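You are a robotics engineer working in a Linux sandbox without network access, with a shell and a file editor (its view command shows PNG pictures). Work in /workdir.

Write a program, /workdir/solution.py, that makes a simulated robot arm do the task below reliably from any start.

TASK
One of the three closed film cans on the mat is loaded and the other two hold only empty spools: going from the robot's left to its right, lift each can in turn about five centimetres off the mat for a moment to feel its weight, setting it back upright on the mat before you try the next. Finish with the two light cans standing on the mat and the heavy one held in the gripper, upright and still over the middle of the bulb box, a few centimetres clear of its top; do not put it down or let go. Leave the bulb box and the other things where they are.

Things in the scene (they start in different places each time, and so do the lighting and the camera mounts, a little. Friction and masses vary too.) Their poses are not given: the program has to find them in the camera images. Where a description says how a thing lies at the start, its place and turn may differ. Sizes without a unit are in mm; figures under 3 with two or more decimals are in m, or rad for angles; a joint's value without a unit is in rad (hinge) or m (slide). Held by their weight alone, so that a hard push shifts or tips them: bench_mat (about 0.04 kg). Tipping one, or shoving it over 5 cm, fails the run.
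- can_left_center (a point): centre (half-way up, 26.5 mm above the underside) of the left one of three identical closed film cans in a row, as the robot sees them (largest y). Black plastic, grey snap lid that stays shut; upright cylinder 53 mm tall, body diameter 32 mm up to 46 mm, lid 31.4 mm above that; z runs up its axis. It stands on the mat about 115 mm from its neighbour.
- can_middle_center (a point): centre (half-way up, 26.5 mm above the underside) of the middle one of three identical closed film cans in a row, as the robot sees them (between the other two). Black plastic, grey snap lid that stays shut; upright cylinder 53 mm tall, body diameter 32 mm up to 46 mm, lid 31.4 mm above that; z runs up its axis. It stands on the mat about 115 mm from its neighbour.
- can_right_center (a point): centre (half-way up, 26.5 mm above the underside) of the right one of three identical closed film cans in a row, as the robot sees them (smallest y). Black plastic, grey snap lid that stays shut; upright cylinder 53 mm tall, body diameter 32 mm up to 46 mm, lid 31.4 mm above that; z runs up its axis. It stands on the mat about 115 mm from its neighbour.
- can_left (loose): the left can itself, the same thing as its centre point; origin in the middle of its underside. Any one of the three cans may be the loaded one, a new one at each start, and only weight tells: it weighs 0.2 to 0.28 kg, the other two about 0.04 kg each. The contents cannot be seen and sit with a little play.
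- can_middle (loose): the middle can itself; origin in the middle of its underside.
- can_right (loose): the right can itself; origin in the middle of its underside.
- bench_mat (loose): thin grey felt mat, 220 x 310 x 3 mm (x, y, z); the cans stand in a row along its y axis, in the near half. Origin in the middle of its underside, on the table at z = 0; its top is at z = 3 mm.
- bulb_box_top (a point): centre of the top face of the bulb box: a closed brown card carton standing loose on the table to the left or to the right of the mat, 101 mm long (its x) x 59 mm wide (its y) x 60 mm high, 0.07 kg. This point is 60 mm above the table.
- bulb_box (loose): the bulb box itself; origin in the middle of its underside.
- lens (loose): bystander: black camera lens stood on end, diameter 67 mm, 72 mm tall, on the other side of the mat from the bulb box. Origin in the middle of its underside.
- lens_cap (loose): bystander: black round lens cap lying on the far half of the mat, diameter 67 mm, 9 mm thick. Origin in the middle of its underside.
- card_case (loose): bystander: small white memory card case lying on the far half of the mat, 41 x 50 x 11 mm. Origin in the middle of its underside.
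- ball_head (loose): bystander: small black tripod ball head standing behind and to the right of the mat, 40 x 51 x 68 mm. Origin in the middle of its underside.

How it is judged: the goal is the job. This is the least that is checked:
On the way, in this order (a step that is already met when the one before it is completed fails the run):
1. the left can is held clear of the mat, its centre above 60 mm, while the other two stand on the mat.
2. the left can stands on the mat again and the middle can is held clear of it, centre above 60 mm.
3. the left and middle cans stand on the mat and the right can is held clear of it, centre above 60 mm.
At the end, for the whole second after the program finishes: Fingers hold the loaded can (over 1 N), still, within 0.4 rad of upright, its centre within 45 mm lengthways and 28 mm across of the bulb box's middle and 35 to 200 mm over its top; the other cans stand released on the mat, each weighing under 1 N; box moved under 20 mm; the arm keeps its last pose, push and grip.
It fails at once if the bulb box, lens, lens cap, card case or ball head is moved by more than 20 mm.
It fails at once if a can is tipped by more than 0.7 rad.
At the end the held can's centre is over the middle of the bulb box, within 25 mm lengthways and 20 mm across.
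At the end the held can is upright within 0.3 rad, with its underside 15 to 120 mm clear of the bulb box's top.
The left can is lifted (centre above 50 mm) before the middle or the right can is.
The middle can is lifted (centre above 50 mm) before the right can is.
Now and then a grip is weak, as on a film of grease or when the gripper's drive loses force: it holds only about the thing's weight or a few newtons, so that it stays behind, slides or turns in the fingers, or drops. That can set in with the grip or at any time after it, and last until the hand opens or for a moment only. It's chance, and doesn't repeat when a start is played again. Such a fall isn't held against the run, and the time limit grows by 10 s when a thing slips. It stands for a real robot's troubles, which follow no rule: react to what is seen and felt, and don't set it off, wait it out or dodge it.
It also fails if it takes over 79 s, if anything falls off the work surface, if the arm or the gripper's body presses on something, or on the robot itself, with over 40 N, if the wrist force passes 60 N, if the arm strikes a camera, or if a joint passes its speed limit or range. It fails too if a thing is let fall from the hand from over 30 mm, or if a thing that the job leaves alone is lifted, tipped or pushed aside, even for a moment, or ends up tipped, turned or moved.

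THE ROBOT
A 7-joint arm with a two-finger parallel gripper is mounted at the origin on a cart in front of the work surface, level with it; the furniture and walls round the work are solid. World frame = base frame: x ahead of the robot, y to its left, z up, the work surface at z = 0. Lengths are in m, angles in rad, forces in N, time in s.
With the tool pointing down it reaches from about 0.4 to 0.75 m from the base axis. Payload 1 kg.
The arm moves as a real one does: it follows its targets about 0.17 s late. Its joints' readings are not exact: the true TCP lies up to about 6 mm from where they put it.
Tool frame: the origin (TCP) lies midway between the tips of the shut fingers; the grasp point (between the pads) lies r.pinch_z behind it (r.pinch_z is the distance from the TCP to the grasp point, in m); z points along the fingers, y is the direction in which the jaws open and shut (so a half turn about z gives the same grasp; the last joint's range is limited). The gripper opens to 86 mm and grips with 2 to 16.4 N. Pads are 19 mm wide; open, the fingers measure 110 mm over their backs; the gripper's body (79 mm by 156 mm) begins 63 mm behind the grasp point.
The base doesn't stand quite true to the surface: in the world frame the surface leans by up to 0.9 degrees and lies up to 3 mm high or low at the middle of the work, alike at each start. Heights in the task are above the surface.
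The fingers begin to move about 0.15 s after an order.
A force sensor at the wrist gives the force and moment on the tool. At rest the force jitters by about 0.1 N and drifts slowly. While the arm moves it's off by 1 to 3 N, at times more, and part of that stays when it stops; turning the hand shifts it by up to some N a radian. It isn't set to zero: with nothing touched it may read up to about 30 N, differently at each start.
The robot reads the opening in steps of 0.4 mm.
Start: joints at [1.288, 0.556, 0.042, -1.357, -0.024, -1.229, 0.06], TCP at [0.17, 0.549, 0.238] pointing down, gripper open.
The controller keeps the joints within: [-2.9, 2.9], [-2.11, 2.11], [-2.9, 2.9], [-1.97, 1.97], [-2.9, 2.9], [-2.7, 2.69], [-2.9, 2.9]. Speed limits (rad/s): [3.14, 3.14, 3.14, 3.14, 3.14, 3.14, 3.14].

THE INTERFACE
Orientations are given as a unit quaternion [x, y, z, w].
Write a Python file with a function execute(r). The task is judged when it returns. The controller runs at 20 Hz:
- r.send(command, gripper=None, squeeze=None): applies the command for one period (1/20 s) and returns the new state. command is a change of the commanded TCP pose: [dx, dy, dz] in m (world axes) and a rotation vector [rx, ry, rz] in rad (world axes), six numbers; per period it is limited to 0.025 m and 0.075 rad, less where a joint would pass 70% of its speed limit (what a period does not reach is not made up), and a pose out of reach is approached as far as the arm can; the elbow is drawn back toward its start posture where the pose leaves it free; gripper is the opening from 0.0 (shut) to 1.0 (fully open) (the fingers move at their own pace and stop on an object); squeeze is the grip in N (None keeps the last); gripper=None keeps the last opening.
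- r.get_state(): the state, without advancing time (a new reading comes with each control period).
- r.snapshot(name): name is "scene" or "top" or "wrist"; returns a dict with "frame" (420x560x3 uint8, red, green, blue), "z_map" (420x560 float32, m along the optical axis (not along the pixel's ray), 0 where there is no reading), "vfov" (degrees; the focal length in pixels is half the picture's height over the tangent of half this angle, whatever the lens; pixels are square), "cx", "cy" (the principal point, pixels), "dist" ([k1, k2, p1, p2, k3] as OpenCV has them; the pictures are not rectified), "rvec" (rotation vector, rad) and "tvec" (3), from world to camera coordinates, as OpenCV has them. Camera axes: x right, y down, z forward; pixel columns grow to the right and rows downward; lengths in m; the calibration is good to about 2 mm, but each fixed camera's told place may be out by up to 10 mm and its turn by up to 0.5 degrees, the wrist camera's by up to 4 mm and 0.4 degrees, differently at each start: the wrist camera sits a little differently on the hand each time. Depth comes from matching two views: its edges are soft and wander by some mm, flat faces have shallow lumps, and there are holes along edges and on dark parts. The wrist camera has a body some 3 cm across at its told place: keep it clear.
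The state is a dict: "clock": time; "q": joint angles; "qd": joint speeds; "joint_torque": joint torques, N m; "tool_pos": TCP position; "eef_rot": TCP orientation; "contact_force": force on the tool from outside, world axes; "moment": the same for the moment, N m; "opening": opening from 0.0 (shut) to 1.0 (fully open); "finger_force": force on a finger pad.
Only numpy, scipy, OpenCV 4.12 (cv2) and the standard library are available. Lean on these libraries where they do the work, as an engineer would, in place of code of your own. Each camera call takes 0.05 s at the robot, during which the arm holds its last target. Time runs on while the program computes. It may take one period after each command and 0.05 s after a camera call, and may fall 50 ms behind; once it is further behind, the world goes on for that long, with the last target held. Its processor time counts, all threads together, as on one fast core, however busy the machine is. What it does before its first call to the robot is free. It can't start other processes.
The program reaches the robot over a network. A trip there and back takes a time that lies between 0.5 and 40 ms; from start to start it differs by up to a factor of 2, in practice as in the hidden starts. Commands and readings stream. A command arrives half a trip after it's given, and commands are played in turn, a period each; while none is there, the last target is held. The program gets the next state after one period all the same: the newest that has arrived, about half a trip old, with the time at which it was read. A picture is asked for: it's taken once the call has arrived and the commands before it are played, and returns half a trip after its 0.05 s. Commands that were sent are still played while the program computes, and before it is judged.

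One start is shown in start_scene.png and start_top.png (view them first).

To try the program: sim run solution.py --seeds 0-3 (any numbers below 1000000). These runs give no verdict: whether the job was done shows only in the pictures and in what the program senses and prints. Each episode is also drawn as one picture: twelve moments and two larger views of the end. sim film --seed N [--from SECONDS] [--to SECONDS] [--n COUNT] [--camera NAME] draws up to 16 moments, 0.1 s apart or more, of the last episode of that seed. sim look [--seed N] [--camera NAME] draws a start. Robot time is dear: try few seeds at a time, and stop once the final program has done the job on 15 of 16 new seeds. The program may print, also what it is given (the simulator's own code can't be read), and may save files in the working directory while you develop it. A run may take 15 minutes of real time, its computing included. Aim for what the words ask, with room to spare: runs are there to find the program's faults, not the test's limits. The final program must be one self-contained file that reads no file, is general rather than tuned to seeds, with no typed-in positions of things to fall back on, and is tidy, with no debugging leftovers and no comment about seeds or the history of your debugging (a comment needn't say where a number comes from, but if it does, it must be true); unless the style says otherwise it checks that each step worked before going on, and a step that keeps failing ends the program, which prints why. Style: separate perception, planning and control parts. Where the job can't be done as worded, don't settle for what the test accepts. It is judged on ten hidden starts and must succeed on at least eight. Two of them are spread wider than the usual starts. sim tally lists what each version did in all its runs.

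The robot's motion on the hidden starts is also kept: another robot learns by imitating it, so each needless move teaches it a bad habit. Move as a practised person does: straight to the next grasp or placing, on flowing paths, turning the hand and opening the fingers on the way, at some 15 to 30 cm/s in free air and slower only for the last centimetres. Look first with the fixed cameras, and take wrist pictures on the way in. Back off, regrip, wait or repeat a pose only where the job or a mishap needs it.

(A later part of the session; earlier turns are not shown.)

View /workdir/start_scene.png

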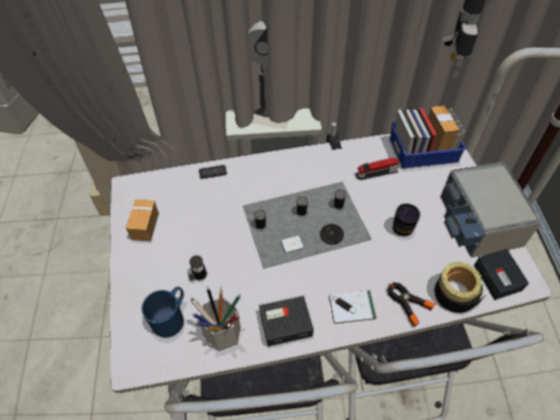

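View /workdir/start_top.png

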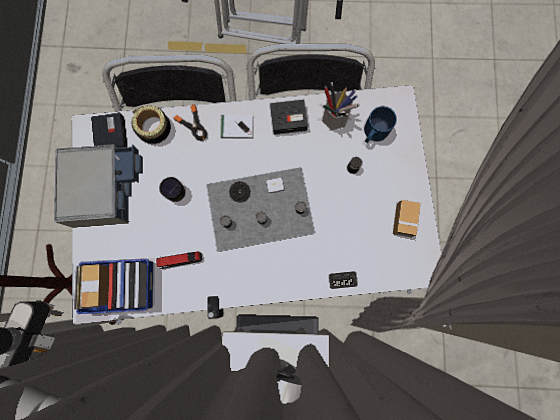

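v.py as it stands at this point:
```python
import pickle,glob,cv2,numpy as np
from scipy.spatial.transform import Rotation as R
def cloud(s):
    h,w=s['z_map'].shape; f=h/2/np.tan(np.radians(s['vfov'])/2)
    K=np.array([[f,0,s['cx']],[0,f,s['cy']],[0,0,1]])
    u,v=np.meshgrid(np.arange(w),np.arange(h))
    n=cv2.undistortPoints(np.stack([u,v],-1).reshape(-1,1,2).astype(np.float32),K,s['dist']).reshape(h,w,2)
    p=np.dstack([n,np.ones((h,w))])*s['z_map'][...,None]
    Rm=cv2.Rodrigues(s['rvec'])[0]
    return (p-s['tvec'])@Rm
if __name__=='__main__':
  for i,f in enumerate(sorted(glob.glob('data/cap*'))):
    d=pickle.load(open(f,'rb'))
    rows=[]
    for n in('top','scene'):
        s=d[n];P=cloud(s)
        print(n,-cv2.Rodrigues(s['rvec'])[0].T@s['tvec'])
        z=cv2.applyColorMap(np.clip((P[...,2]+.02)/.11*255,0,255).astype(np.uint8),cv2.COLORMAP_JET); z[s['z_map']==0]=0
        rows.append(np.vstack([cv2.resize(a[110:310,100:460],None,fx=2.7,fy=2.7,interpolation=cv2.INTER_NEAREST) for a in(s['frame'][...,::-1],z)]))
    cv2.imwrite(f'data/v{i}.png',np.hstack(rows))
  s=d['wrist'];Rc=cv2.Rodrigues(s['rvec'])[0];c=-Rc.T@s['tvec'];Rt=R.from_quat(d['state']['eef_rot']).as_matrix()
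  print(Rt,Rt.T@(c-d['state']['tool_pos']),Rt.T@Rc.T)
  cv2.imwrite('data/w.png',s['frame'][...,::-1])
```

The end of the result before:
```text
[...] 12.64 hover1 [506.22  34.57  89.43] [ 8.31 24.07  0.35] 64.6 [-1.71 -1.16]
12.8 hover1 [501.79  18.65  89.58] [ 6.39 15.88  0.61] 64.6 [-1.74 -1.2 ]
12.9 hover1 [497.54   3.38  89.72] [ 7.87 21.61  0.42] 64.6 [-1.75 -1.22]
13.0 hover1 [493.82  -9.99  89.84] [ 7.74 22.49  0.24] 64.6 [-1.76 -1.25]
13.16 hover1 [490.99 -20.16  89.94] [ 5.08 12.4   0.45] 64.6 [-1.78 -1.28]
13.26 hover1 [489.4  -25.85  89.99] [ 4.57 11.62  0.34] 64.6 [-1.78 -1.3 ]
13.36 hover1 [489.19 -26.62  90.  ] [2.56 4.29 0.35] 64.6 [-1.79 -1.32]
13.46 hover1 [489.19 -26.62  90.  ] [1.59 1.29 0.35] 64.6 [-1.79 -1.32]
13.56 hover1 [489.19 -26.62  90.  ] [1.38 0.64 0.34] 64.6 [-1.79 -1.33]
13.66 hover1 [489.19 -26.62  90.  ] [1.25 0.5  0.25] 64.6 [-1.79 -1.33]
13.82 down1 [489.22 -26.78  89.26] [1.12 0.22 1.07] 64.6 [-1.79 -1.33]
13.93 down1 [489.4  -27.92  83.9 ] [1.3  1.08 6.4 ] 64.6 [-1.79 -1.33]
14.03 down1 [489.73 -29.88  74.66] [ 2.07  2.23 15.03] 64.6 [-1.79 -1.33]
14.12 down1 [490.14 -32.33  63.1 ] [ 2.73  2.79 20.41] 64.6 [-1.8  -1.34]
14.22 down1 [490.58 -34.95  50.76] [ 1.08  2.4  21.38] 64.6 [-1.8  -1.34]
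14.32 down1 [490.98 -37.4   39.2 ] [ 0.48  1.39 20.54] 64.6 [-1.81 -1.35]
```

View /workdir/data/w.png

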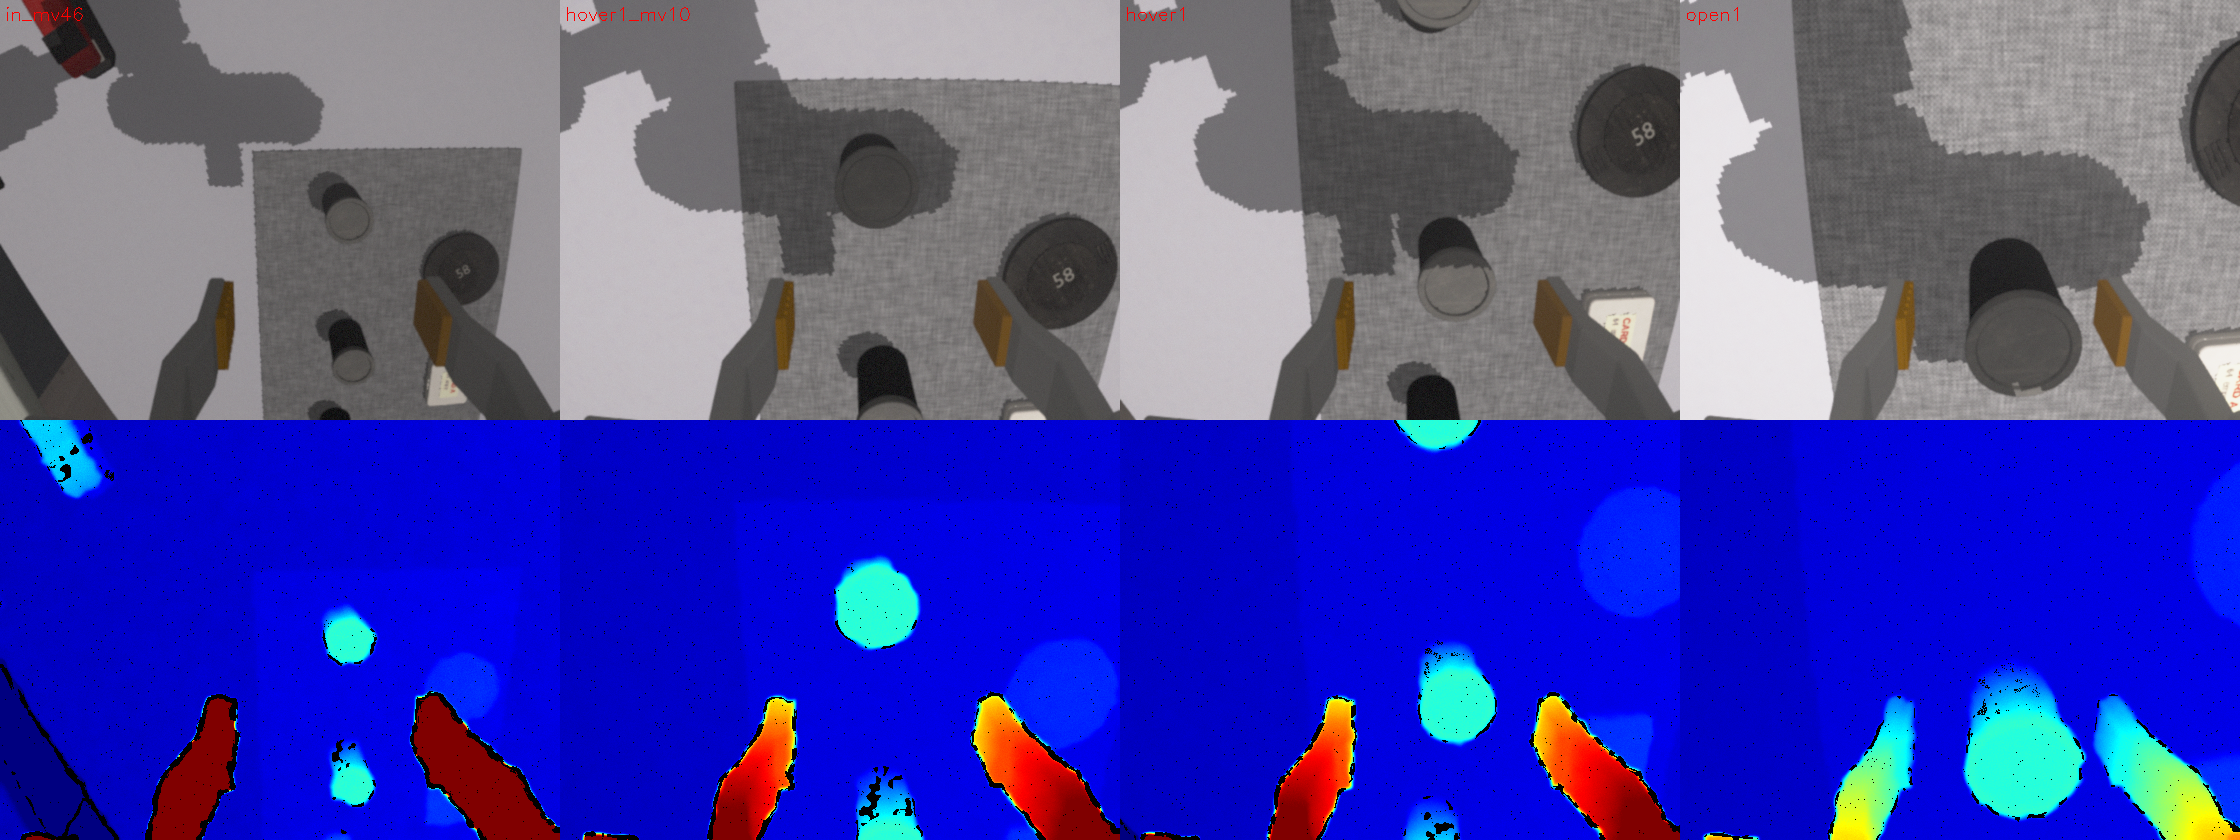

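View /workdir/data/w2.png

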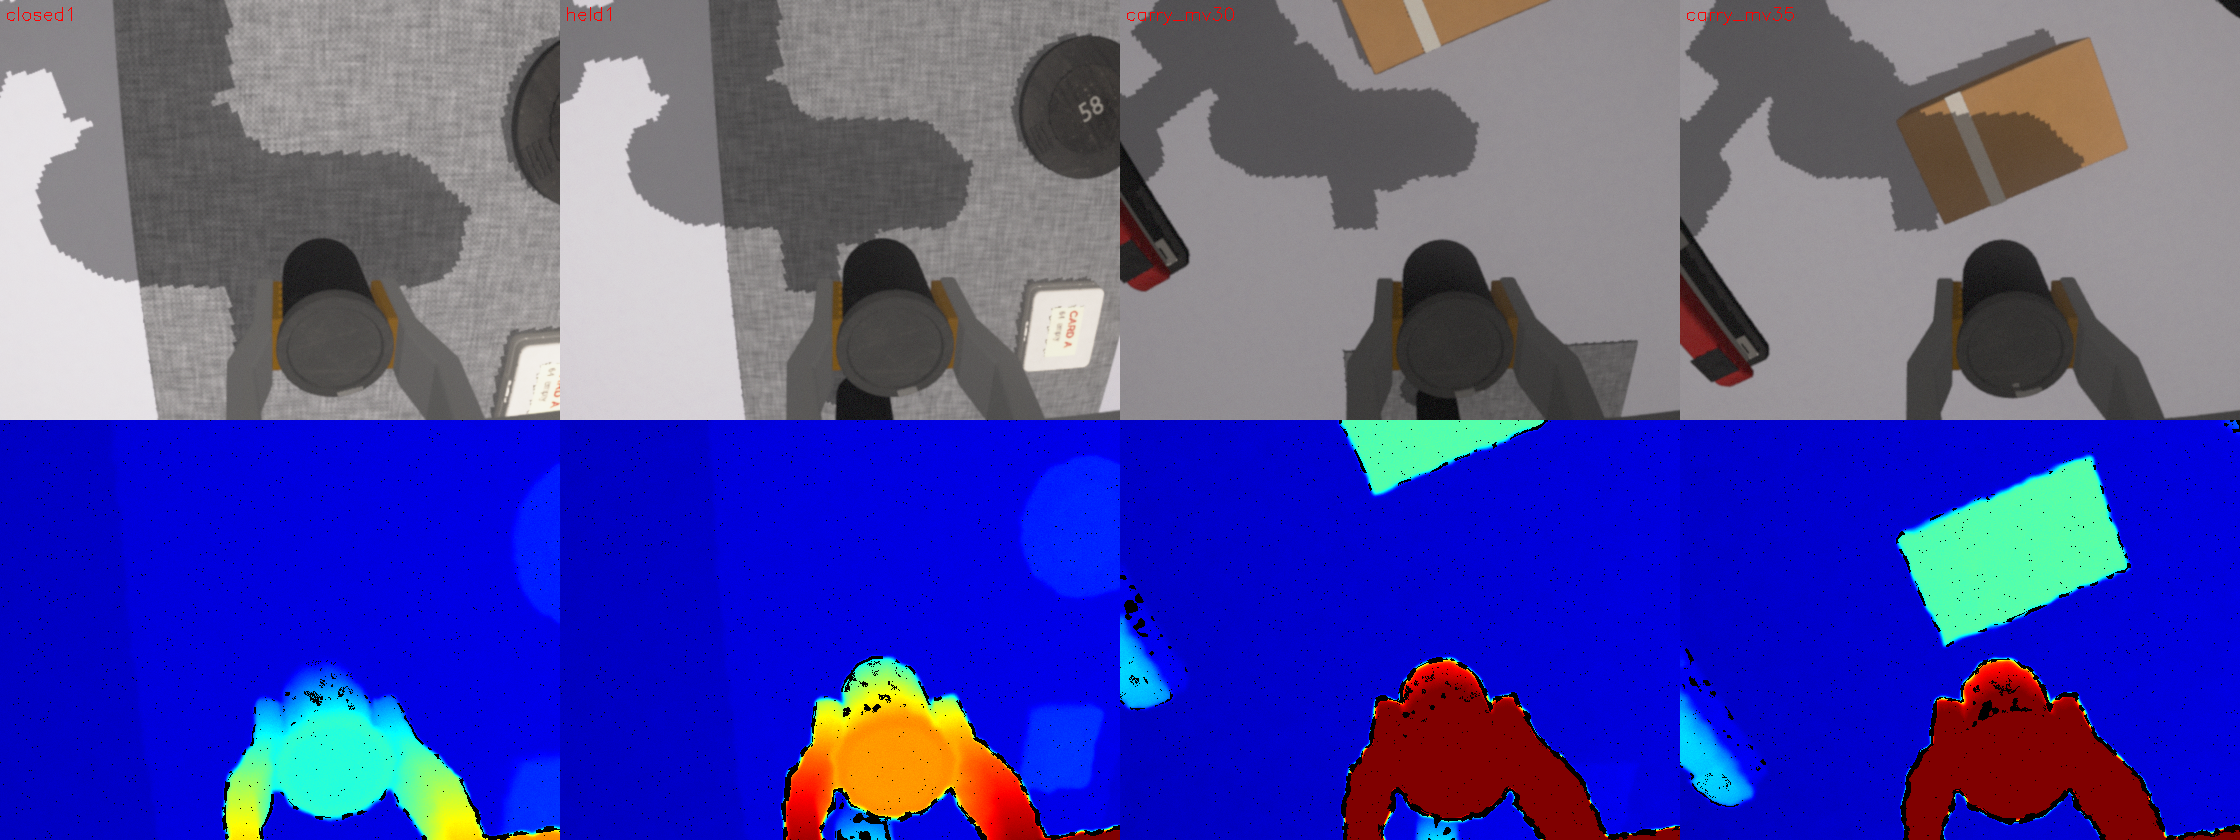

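```bash
cd /workdir; cat > w3.py <<'E'
from v import *
np.set_printoptions(precision=1,suppress=True,linewidth=200)
for f in sorted(glob.glob('data/ex_*')):
  d=pickle.load(open(f,'rb'));print(f)
  g=[[l['cmd'] for l in d['log'] if l['tag']==f'base{i}'][0] for i in range(3)]
  for tag,n,im,s,c in d['pics']:
    if n!='wrist': continue
    Rc=cv2.Rodrigues(im['rvec'])[0];cam=-Rc.T@im['tvec']
    if tag=='start':
        Rt=R.from_quat(s['eef_rot']).as_matrix();Rtc=Rt.T@Rc.T;ptc=Rt.T@(cam-s['tool_pos'])
    Rt=Rc.T@Rtc.T;pt=cam-Rt@ptc
    P=cloud(im);ok=im['z_map']>0;out=''
    T=(P-pt)@Rt
    hsv=cv2.cvtColor(im['frame'],cv2.COLOR_RGB2HSV)
    if tag[:4] in('held','clos','carr','box','open'):
        k=ok&(np.hypot(T[...,0],T[...,1])<.011)&(T[...,2]<0)&(T[...,2]>-.05);p=T[k]
        co=np.linalg.lstsq(np.c_[p[:,:2],np.ones(len(p))],p[:,2],rcond=None)[0]
        k=ok&(abs(T[...,2]-T[...,0]*co[0]-T[...,1]*co[1]-co[2])<.002)&(np.hypot(T[...,0],T[...,1])<.02)
        out=f'inhand {T[k].mean(0)*1e3} slope {co[:2]*57.3}'
    else:
      for i in range(3):
        k=ok&(np.hypot(P[...,0]-g[i][0],P[...,1]-g[i][1])<.03)&(abs(P[...,2]-g[i][2]-.033)<.015)
        if k.sum()<300: continue
        top=np.percentile(P[k][:,2],70);k&=P[...,2]>top-.003
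        out+=f' c{i} {(P[k].mean(0)-g[i]-[0,0,.033])*1e3} {k.sum()}'
    if tag[:5] in('start','hover','in_mv'):
        k=ok&(hsv[...,1]>130)&(abs(T[...,0])<.02)&(abs(T[...,2]+.01)<.03)
        out+=f'  pads {np.median(T[k&(T[...,1]>0)],0)*1e3} {np.median(T[k&(T[...,1]<0)],0)*1e3} {s["opening"]*43:.1f}'
    print(tag,(pt-s['tool_pos'])*1e3,out)
E
python3 w3.py
```

```text
data/ex_0.517_0.093.pkl
start [0. 0. 0.]   pads [  0.5  39.2 -20.6] [ -0.9 -46.8 -22.4] 43.0
in_mv40 [-9.1 12.7  0.7]  c0 [-2.4  4.7  0.9] 940 c1 [-0.4  2.3  0. ] 821  pads [ -0.6  28.7 -24. ] [  2.  -36.6 -24.7] 32.3
in_mv46 [-4.2  5.2  0.5]  c0 [-0.2 -0.2  0. ] 1445 c1 [ 0.6  1.5 -0. ] 1018  pads [ -0.2  28.7 -23.5] [  1.5 -36.5 -25.5] 32.3
hover0_mv10 [-0.   0.2  9.3]  c0 [-0.2 -0.5 -0.1] 1962 c1 [ 1.   0.4 -0.2] 1322  pads [  0.1  28.7 -22.6] [  1.2 -36.5 -24.7] 32.3
hover0_mv15 [ 0.4 -0.1  9.2]  c0 [ 0.1  0.1 -0.2] 2684 c1 [ 3.2 11.1 -0. ] 488  pads [ -0.4  28.5 -23.8] [  0.7 -36.5 -24.6] 32.3
hover0 [ 0.2 -0.1  0.2]  c0 [-0.  -0.  -0.3] 4078  pads [ -1.   28.6 -25.3] [  1.4 -36.3 -25.5] 32.3
open0 [0.1 0.1 0. ] inhand [ -0.1  -1.6 -32.2] slope [-0.2 -0.6]
closed0 [ 0.1 -0.   0. ] inhand [ -0.1  -2.6 -32.3] slope [-0.2 -1.8]
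held0 [ 0.1 -0.7  0.1] inhand [ -0.   -2.4 -32.3] slope [-0.4 -2.2]
hover1_mv10 [ 2.1  7.6 -0.1]  c0 [-2.5 -0.1 -0.4] 4908 c1 [ 2.4  9.9 -0.2] 998  pads [ -0.5  28.6 -23.6] [  1.4 -36.5 -24. ] 32.3
hover1_mv15 [ 2.2  7.8 -0.1]  c0 [-2.7 -1.  -0.4] 5692 c1 [ 0.1  1.1 -0.3] 3496  pads [ -1.1  28.6 -25.2] [  1.1 -36.5 -24.7] 32.3
hover1 [0.1 0.1 0. ]  c0 [ -5.8 -11.4  -0.4] 1429 c1 [ 0.1 -0.1 -0.3] 4046  pads [ -2.   28.8 -25.4] [  0.9 -36.5 -24.5] 32.3
open1 [ 0.2 -0.1  0.1] inhand [ -0.3  -1.3 -32.3] slope [ 0.4 -0.6]
closed1 [ 0.1 -0.   0. ] inhand [ -0.   -2.5 -32.5] slope [ 0.1 -1.9]
held1 [ 0.1 -0.   0. ] inhand [  0.1  -2.6 -32.5] slope [-0.1 -1.7]
hover2_mv10 [ 3.4  6.8 -0.1]  c1 [-2.6 -0.2 -0.3] 4806 c2 [ 1.2  2.1 -0.1] 2700  pads [ -2.2  28.6 -27.1] [  0.7 -36.4 -24.4] 32.3
hover2_mv15 [ 3.3  6.3 -0. ]  c1 [-2.8 -0.6 -0.4] 5297 c2 [ 0.   0.5 -0.3] 3535  pads [  0.8  29.  -28.1] [  1.  -36.4 -24. ] 32.3
hover2 [ 0.1 -0.   0. ]  c1 [-2.8 -1.  -0.5] 5810 c2 [ 0.2 -0.1 -0.3] 3944  pads [ -0.2  29.6 -29.2] [  1.2 -36.5 -24.7] 32.3
open2 [ 0.1 -0.   0. ] inhand [ -0.3  -1.3 -32.3] slope [ 0.1 -0.5]
closed2 [ 0.1  0.  -0. ] inhand [ -0.6  -2.7 -32.4] slope [ 1.5 -0.8]
held2 [ 0.1 -0.   0. ] inhand [ -0.5  -2.8 -32.4] slope [1.4 0.4]
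carry_mv25 [ -4.5 -18.5   0.5] inhand [ -0.8  -2.7 -32.4] slope [3.1 0.6]
carry_mv30 [ -3.8 -19.6   0.8] inhand [ -0.2  -2.5 -32.4] slope [-0.3 -2.1]
carry_mv35 [ -2.  -14.1   0.8] inhand [ -0.6  -2.8 -32.4] slope [ 0.9 -0.4]
box [ 0.1 -0.1  0. ] inhand [ -0.6  -2.7 -32.3] slope [1.5 0.4]
data/ex_0.551_0.038.pkl
start [ 0.  0. -0.]   pads [ -2.2  42.6 -19. ] [ -0.9 -43.6 -22.6] 43.0
in_mv40 [-8.5 12.8  0.5]  c0 [ 0.2 -0.2  0.1] 1334 c1 [ 1.3  0.9 -0.3] 832  pads [ -2.2  31.9 -20. ] [  0.4 -33.5 -24.8] 32.3
in_mv46 [-4.7  6.2  0.5]  c0 [ 0.5 -0.6 -0.1] 1474 c1 [ 1.4  1.2 -0.5] 1097  pads [ -2.   32.  -20.1] [  0.1 -33.4 -24.8] 32.3
hover0_mv10 [-0. -0.  8.]  c0 [ 0.5 -0.7 -0.4] 1943 c1 [ 1.8  1.1 -0.6] 1387  pads [ -2.2  31.9 -20.1] [  0.5 -33.4 -23.5] 32.3
hover0_mv15 [ 0.4 -0.1  8. ]  c0 [ 0.9 -0.2 -0.3] 2718 c1 [ 4.3  6.3 -0.6] 890  pads [ -2.3  32.  -20.4] [  0.2 -33.4 -24.2] 32.3
hover0 [0.2 0.1 0.2]  c0 [ 0.1 -0.1 -0.3] 3976  pads [ -2.2  31.9 -20. ] [ -0.2 -33.3 -24.1] 32.3
open0 [ 0.1 -0.1  0.1] inhand [ -0.2  -1.3 -32.8] slope [-0.4 -0.6]
closed0 [ 0.1 -0.1  0. ] inhand [ -0.1  -0.3 -33.2] slope [-0.4 -0.4]
held0 [ 0.1 -0.1  0. ] inhand [  0.1  -0.3 -33.2] slope [-0.7 -0.1]
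hover1_mv10 [ 4.8  5.7 -0.2]  c0 [ 0.9 -0.7 -0.1] 4934 c1 [ 4.7  5.6 -0.4] 1572  pads [ -2.   32.1 -19.5] [ -0.4 -33.4 -23.9] 32.3
hover1_mv15 [ 4.7  6.2 -0.2]  c0 [ 1.1 -1.6 -0. ] 5596 c1 [ 0.4 -0.2 -0.4] 3423  pads [ -2.   32.  -20.3] [ -0.1 -33.3 -23.6] 32.3
hover1 [0.2 0.  0. ]  c0 [-4.3 -9.   0.1] 2244 c1 [ 0.1 -0.1 -0.3] 3961  pads [ -2.3  32.  -19.9] [  0.1 -33.3 -24.4] 32.3
open1 [0.3 0.3 0. ] inhand [ -0.5  -1.2 -32.7] slope [-0.3 -0.3]
closed1 [ 0.1 -0.1  0. ] inhand [ -0.1  -0.3 -32.6] slope [-0.2 -0.3]
held1 [ 0.1 -0.1  0. ] inhand [  0.1  -0.3 -32.7] slope [-0.6 -0.5]
hover2_mv10 [ 4.   6.7 -0.3]  c1 [ 0.9 -0.9 -0.2] 4911 c2 [ 3.5  5.7 -0.3] 1766  pads [ -2.4  32.  -19.9] [ -0.1 -33.5 -23.3] 32.3
hover2_mv15 [ 3.8  6.3 -0.2]  c1 [ 0.9 -1.5 -0.2] 5443 c2 [ 0.4  0.8 -0.3] 3349  pads [ -2.4  32.1 -20.2] [  0.5 -33.4 -24.5] 32.3
hover2 [ 0.2 -0.   0. ]  c1 [-4.1 -8.4 -0.3] 2383 c2 [ 0.1 -0.1 -0.3] 4020  pads [ -2.   32.  -19.8] [  0.1 -33.3 -24.4] 32.3
open2 [ 0.1 -0.1  0. ] inhand [ -0.6  -1.7 -32.4] slope [-0.3 -0.3]
closed2 [ 0.1 -0.1  0. ] inhand [ -0.5  -0.  -32.6] slope [-0.4  0.1]
held2 [ 0.1 -0.1  0. ] inhand [  0.4  -0.2 -31.8] slope [-0.7 -0.3]
carry_mv25 [ -2.8 -17.6   0.5] inhand [  0.4  -0.2 -31.8] slope [-0.6 -0.1]
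carry_mv30 [ -2.  -15.9   0.5] inhand [  0.5  -0.2 -31.8] slope [-0.7 -0.1]
carry_mv35 [ -1.  -11.5   0.5] inhand [  0.2  -0.3 -31.7] slope [-0.4 -0.2]
box [ 0.2  0.  -0.2] inhand [  0.2  -0.2 -31.7] slope [-0.2 -0. ]
data/ex_0.551_0.186.pkl
start [ 0.  0. -0.]   pads [ -1.6  43.4 -20.1] [ -0.1 -42.9 -24.3] 43.0
in_mv40 [-10.   10.3   0.7]  c0 [ 0.2  0.6 -0.8] 1288 c1 [ 0.5  1.2 -1. ] 991  pads [ -0.9  32.7 -21.3] [  0.7 -32.6 -25.1] 32.3
in_mv46 [-5.9  5.7  1. ]  c0 [-0.3 -0.5 -0.5] 1496 c1 [ 0.1  1.  -0.8] 1109  pads [ -1.1  32.8 -20.6] [  1.2 -32.6 -25. ] 32.3
hover0_mv10 [-0.  -0.1  8. ]  c0 [ 0.3 -0.3 -0.4] 2126 c1 [ 0.7  1.5 -0.5] 1375  pads [ -0.7  32.7 -21.5] [  0.3 -32.7 -25.2] 32.3
hover0_mv15 [0.4 0.2 8. ]  c0 [ 0.2 -0.3 -0.3] 2928 c1 [ 1.8  4.6 -0.4] 1462  pads [ -0.7  32.7 -21.3] [ -0.  -32.7 -24.3] 32.3
hover0 [ 0.2 -0.   0.2]  c0 [ 0.1  0.  -0.3] 4149  pads [ -1.1  32.8 -21.1] [  0.3 -32.5 -25.3] 32.3
open0 [ 0.1 -0.   0.1] inhand [  0.   -1.  -32.4] slope [-0.  -0.3]
closed0 [ 0.1 -0.   0. ] inhand [  0.    0.5 -32.6] slope [-0.2 -0.3]
held0 [ 0.1 -0.1  0. ] inhand [  0.    0.6 -32.5] slope [-0.2 -0.8]
hover1_mv10 [ 2.7  8.  -0.3]  c0 [ 1.  -0.9 -0.3] 4918 c1 [ 2.3  7.  -0.3] 1671  pads [ -1.2  33.  -20.3] [ -0.4 -32.6 -24.9] 32.3
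hover1_mv15 [ 3.2  9.2 -0.2]  c0 [ 0.9 -1.5 -0.2] 5605 c1 [ 0.1  0.4 -0.4] 3587  pads [ -1.1  32.9 -21. ] [  0.4 -32.5 -24.6] 32.3
hover1 [0.1 0.1 0. ]  c0 [ -2.4 -12.4  -0.1] 1244 c1 [ 0.3 -0.1 -0.3] 4277  pads [ -1.2  32.8 -21. ] [  0.2 -32.6 -25.3] 32.3
open1 [0.1 0.1 0.1] inhand [  1.4  -1.  -32.4] slope [-0.1 -0.3]
closed1 [ 0.1 -0.   0. ] inhand [  0.4   0.3 -32.6] slope [-0.2 -0.2]
held1 [ 0.1 -0.   0. ] inhand [  0.6   0.4 -32.6] slope [-0.1 -0.3]
hover2_mv10 [ 2.2 10.2 -0.2]  c1 [ 1.2 -0.9 -0.4] 4965 c2 [ 3.6 13.  -0.5] 568  pads [ -1.3  32.7 -21.1] [  0.  -32.5 -24.8] 32.3
hover2_mv15 [ 2.3  9.6 -0.1]  c1 [ 1.2 -1.5 -0.4] 5974 c2 [ 0.3  0.6 -0.3] 3218  pads [ -1.   32.9 -20.5] [  0.9 -32.6 -25.5] 32.3
hover2 [ 0.2  0.4 -0.1]  c2 [ 0.  -0.1 -0.3] 4105  pads [ -1.2  32.8 -20.7] [  1.1 -32.4 -24.7] 32.3
open2 [ 0.1 -0.1  0.1] inhand [  0.4  -1.2 -32.6] slope [-0.1 -0.6]
closed2 [0.1 0.  0. ] inhand [ -0.    0.5 -32.8] slope [-0.2 -0.5]
held2 [ 0.1 -0.   0. ] inhand [  0.2   0.4 -32.8] slope [-0.1 -0.2]
carry_mv25 [ -7.2 -15.1   0.7] inhand [ -0.    0.4 -32.8] slope [ 0.1 -0.3]
carry_mv30 [ -5.5 -13.8   0.8] inhand [  0.1   0.3 -32.7] slope [ 0.1 -0.4]
carry_mv35 [-3.  -8.6  0.7] inhand [  0.1   0.4 -32.7] slope [ 0.1 -0.3]
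box [ 0.  -0.1  0. ] inhand [  0.1   0.5 -32.7] slope [ 0.2 -0.6]
```

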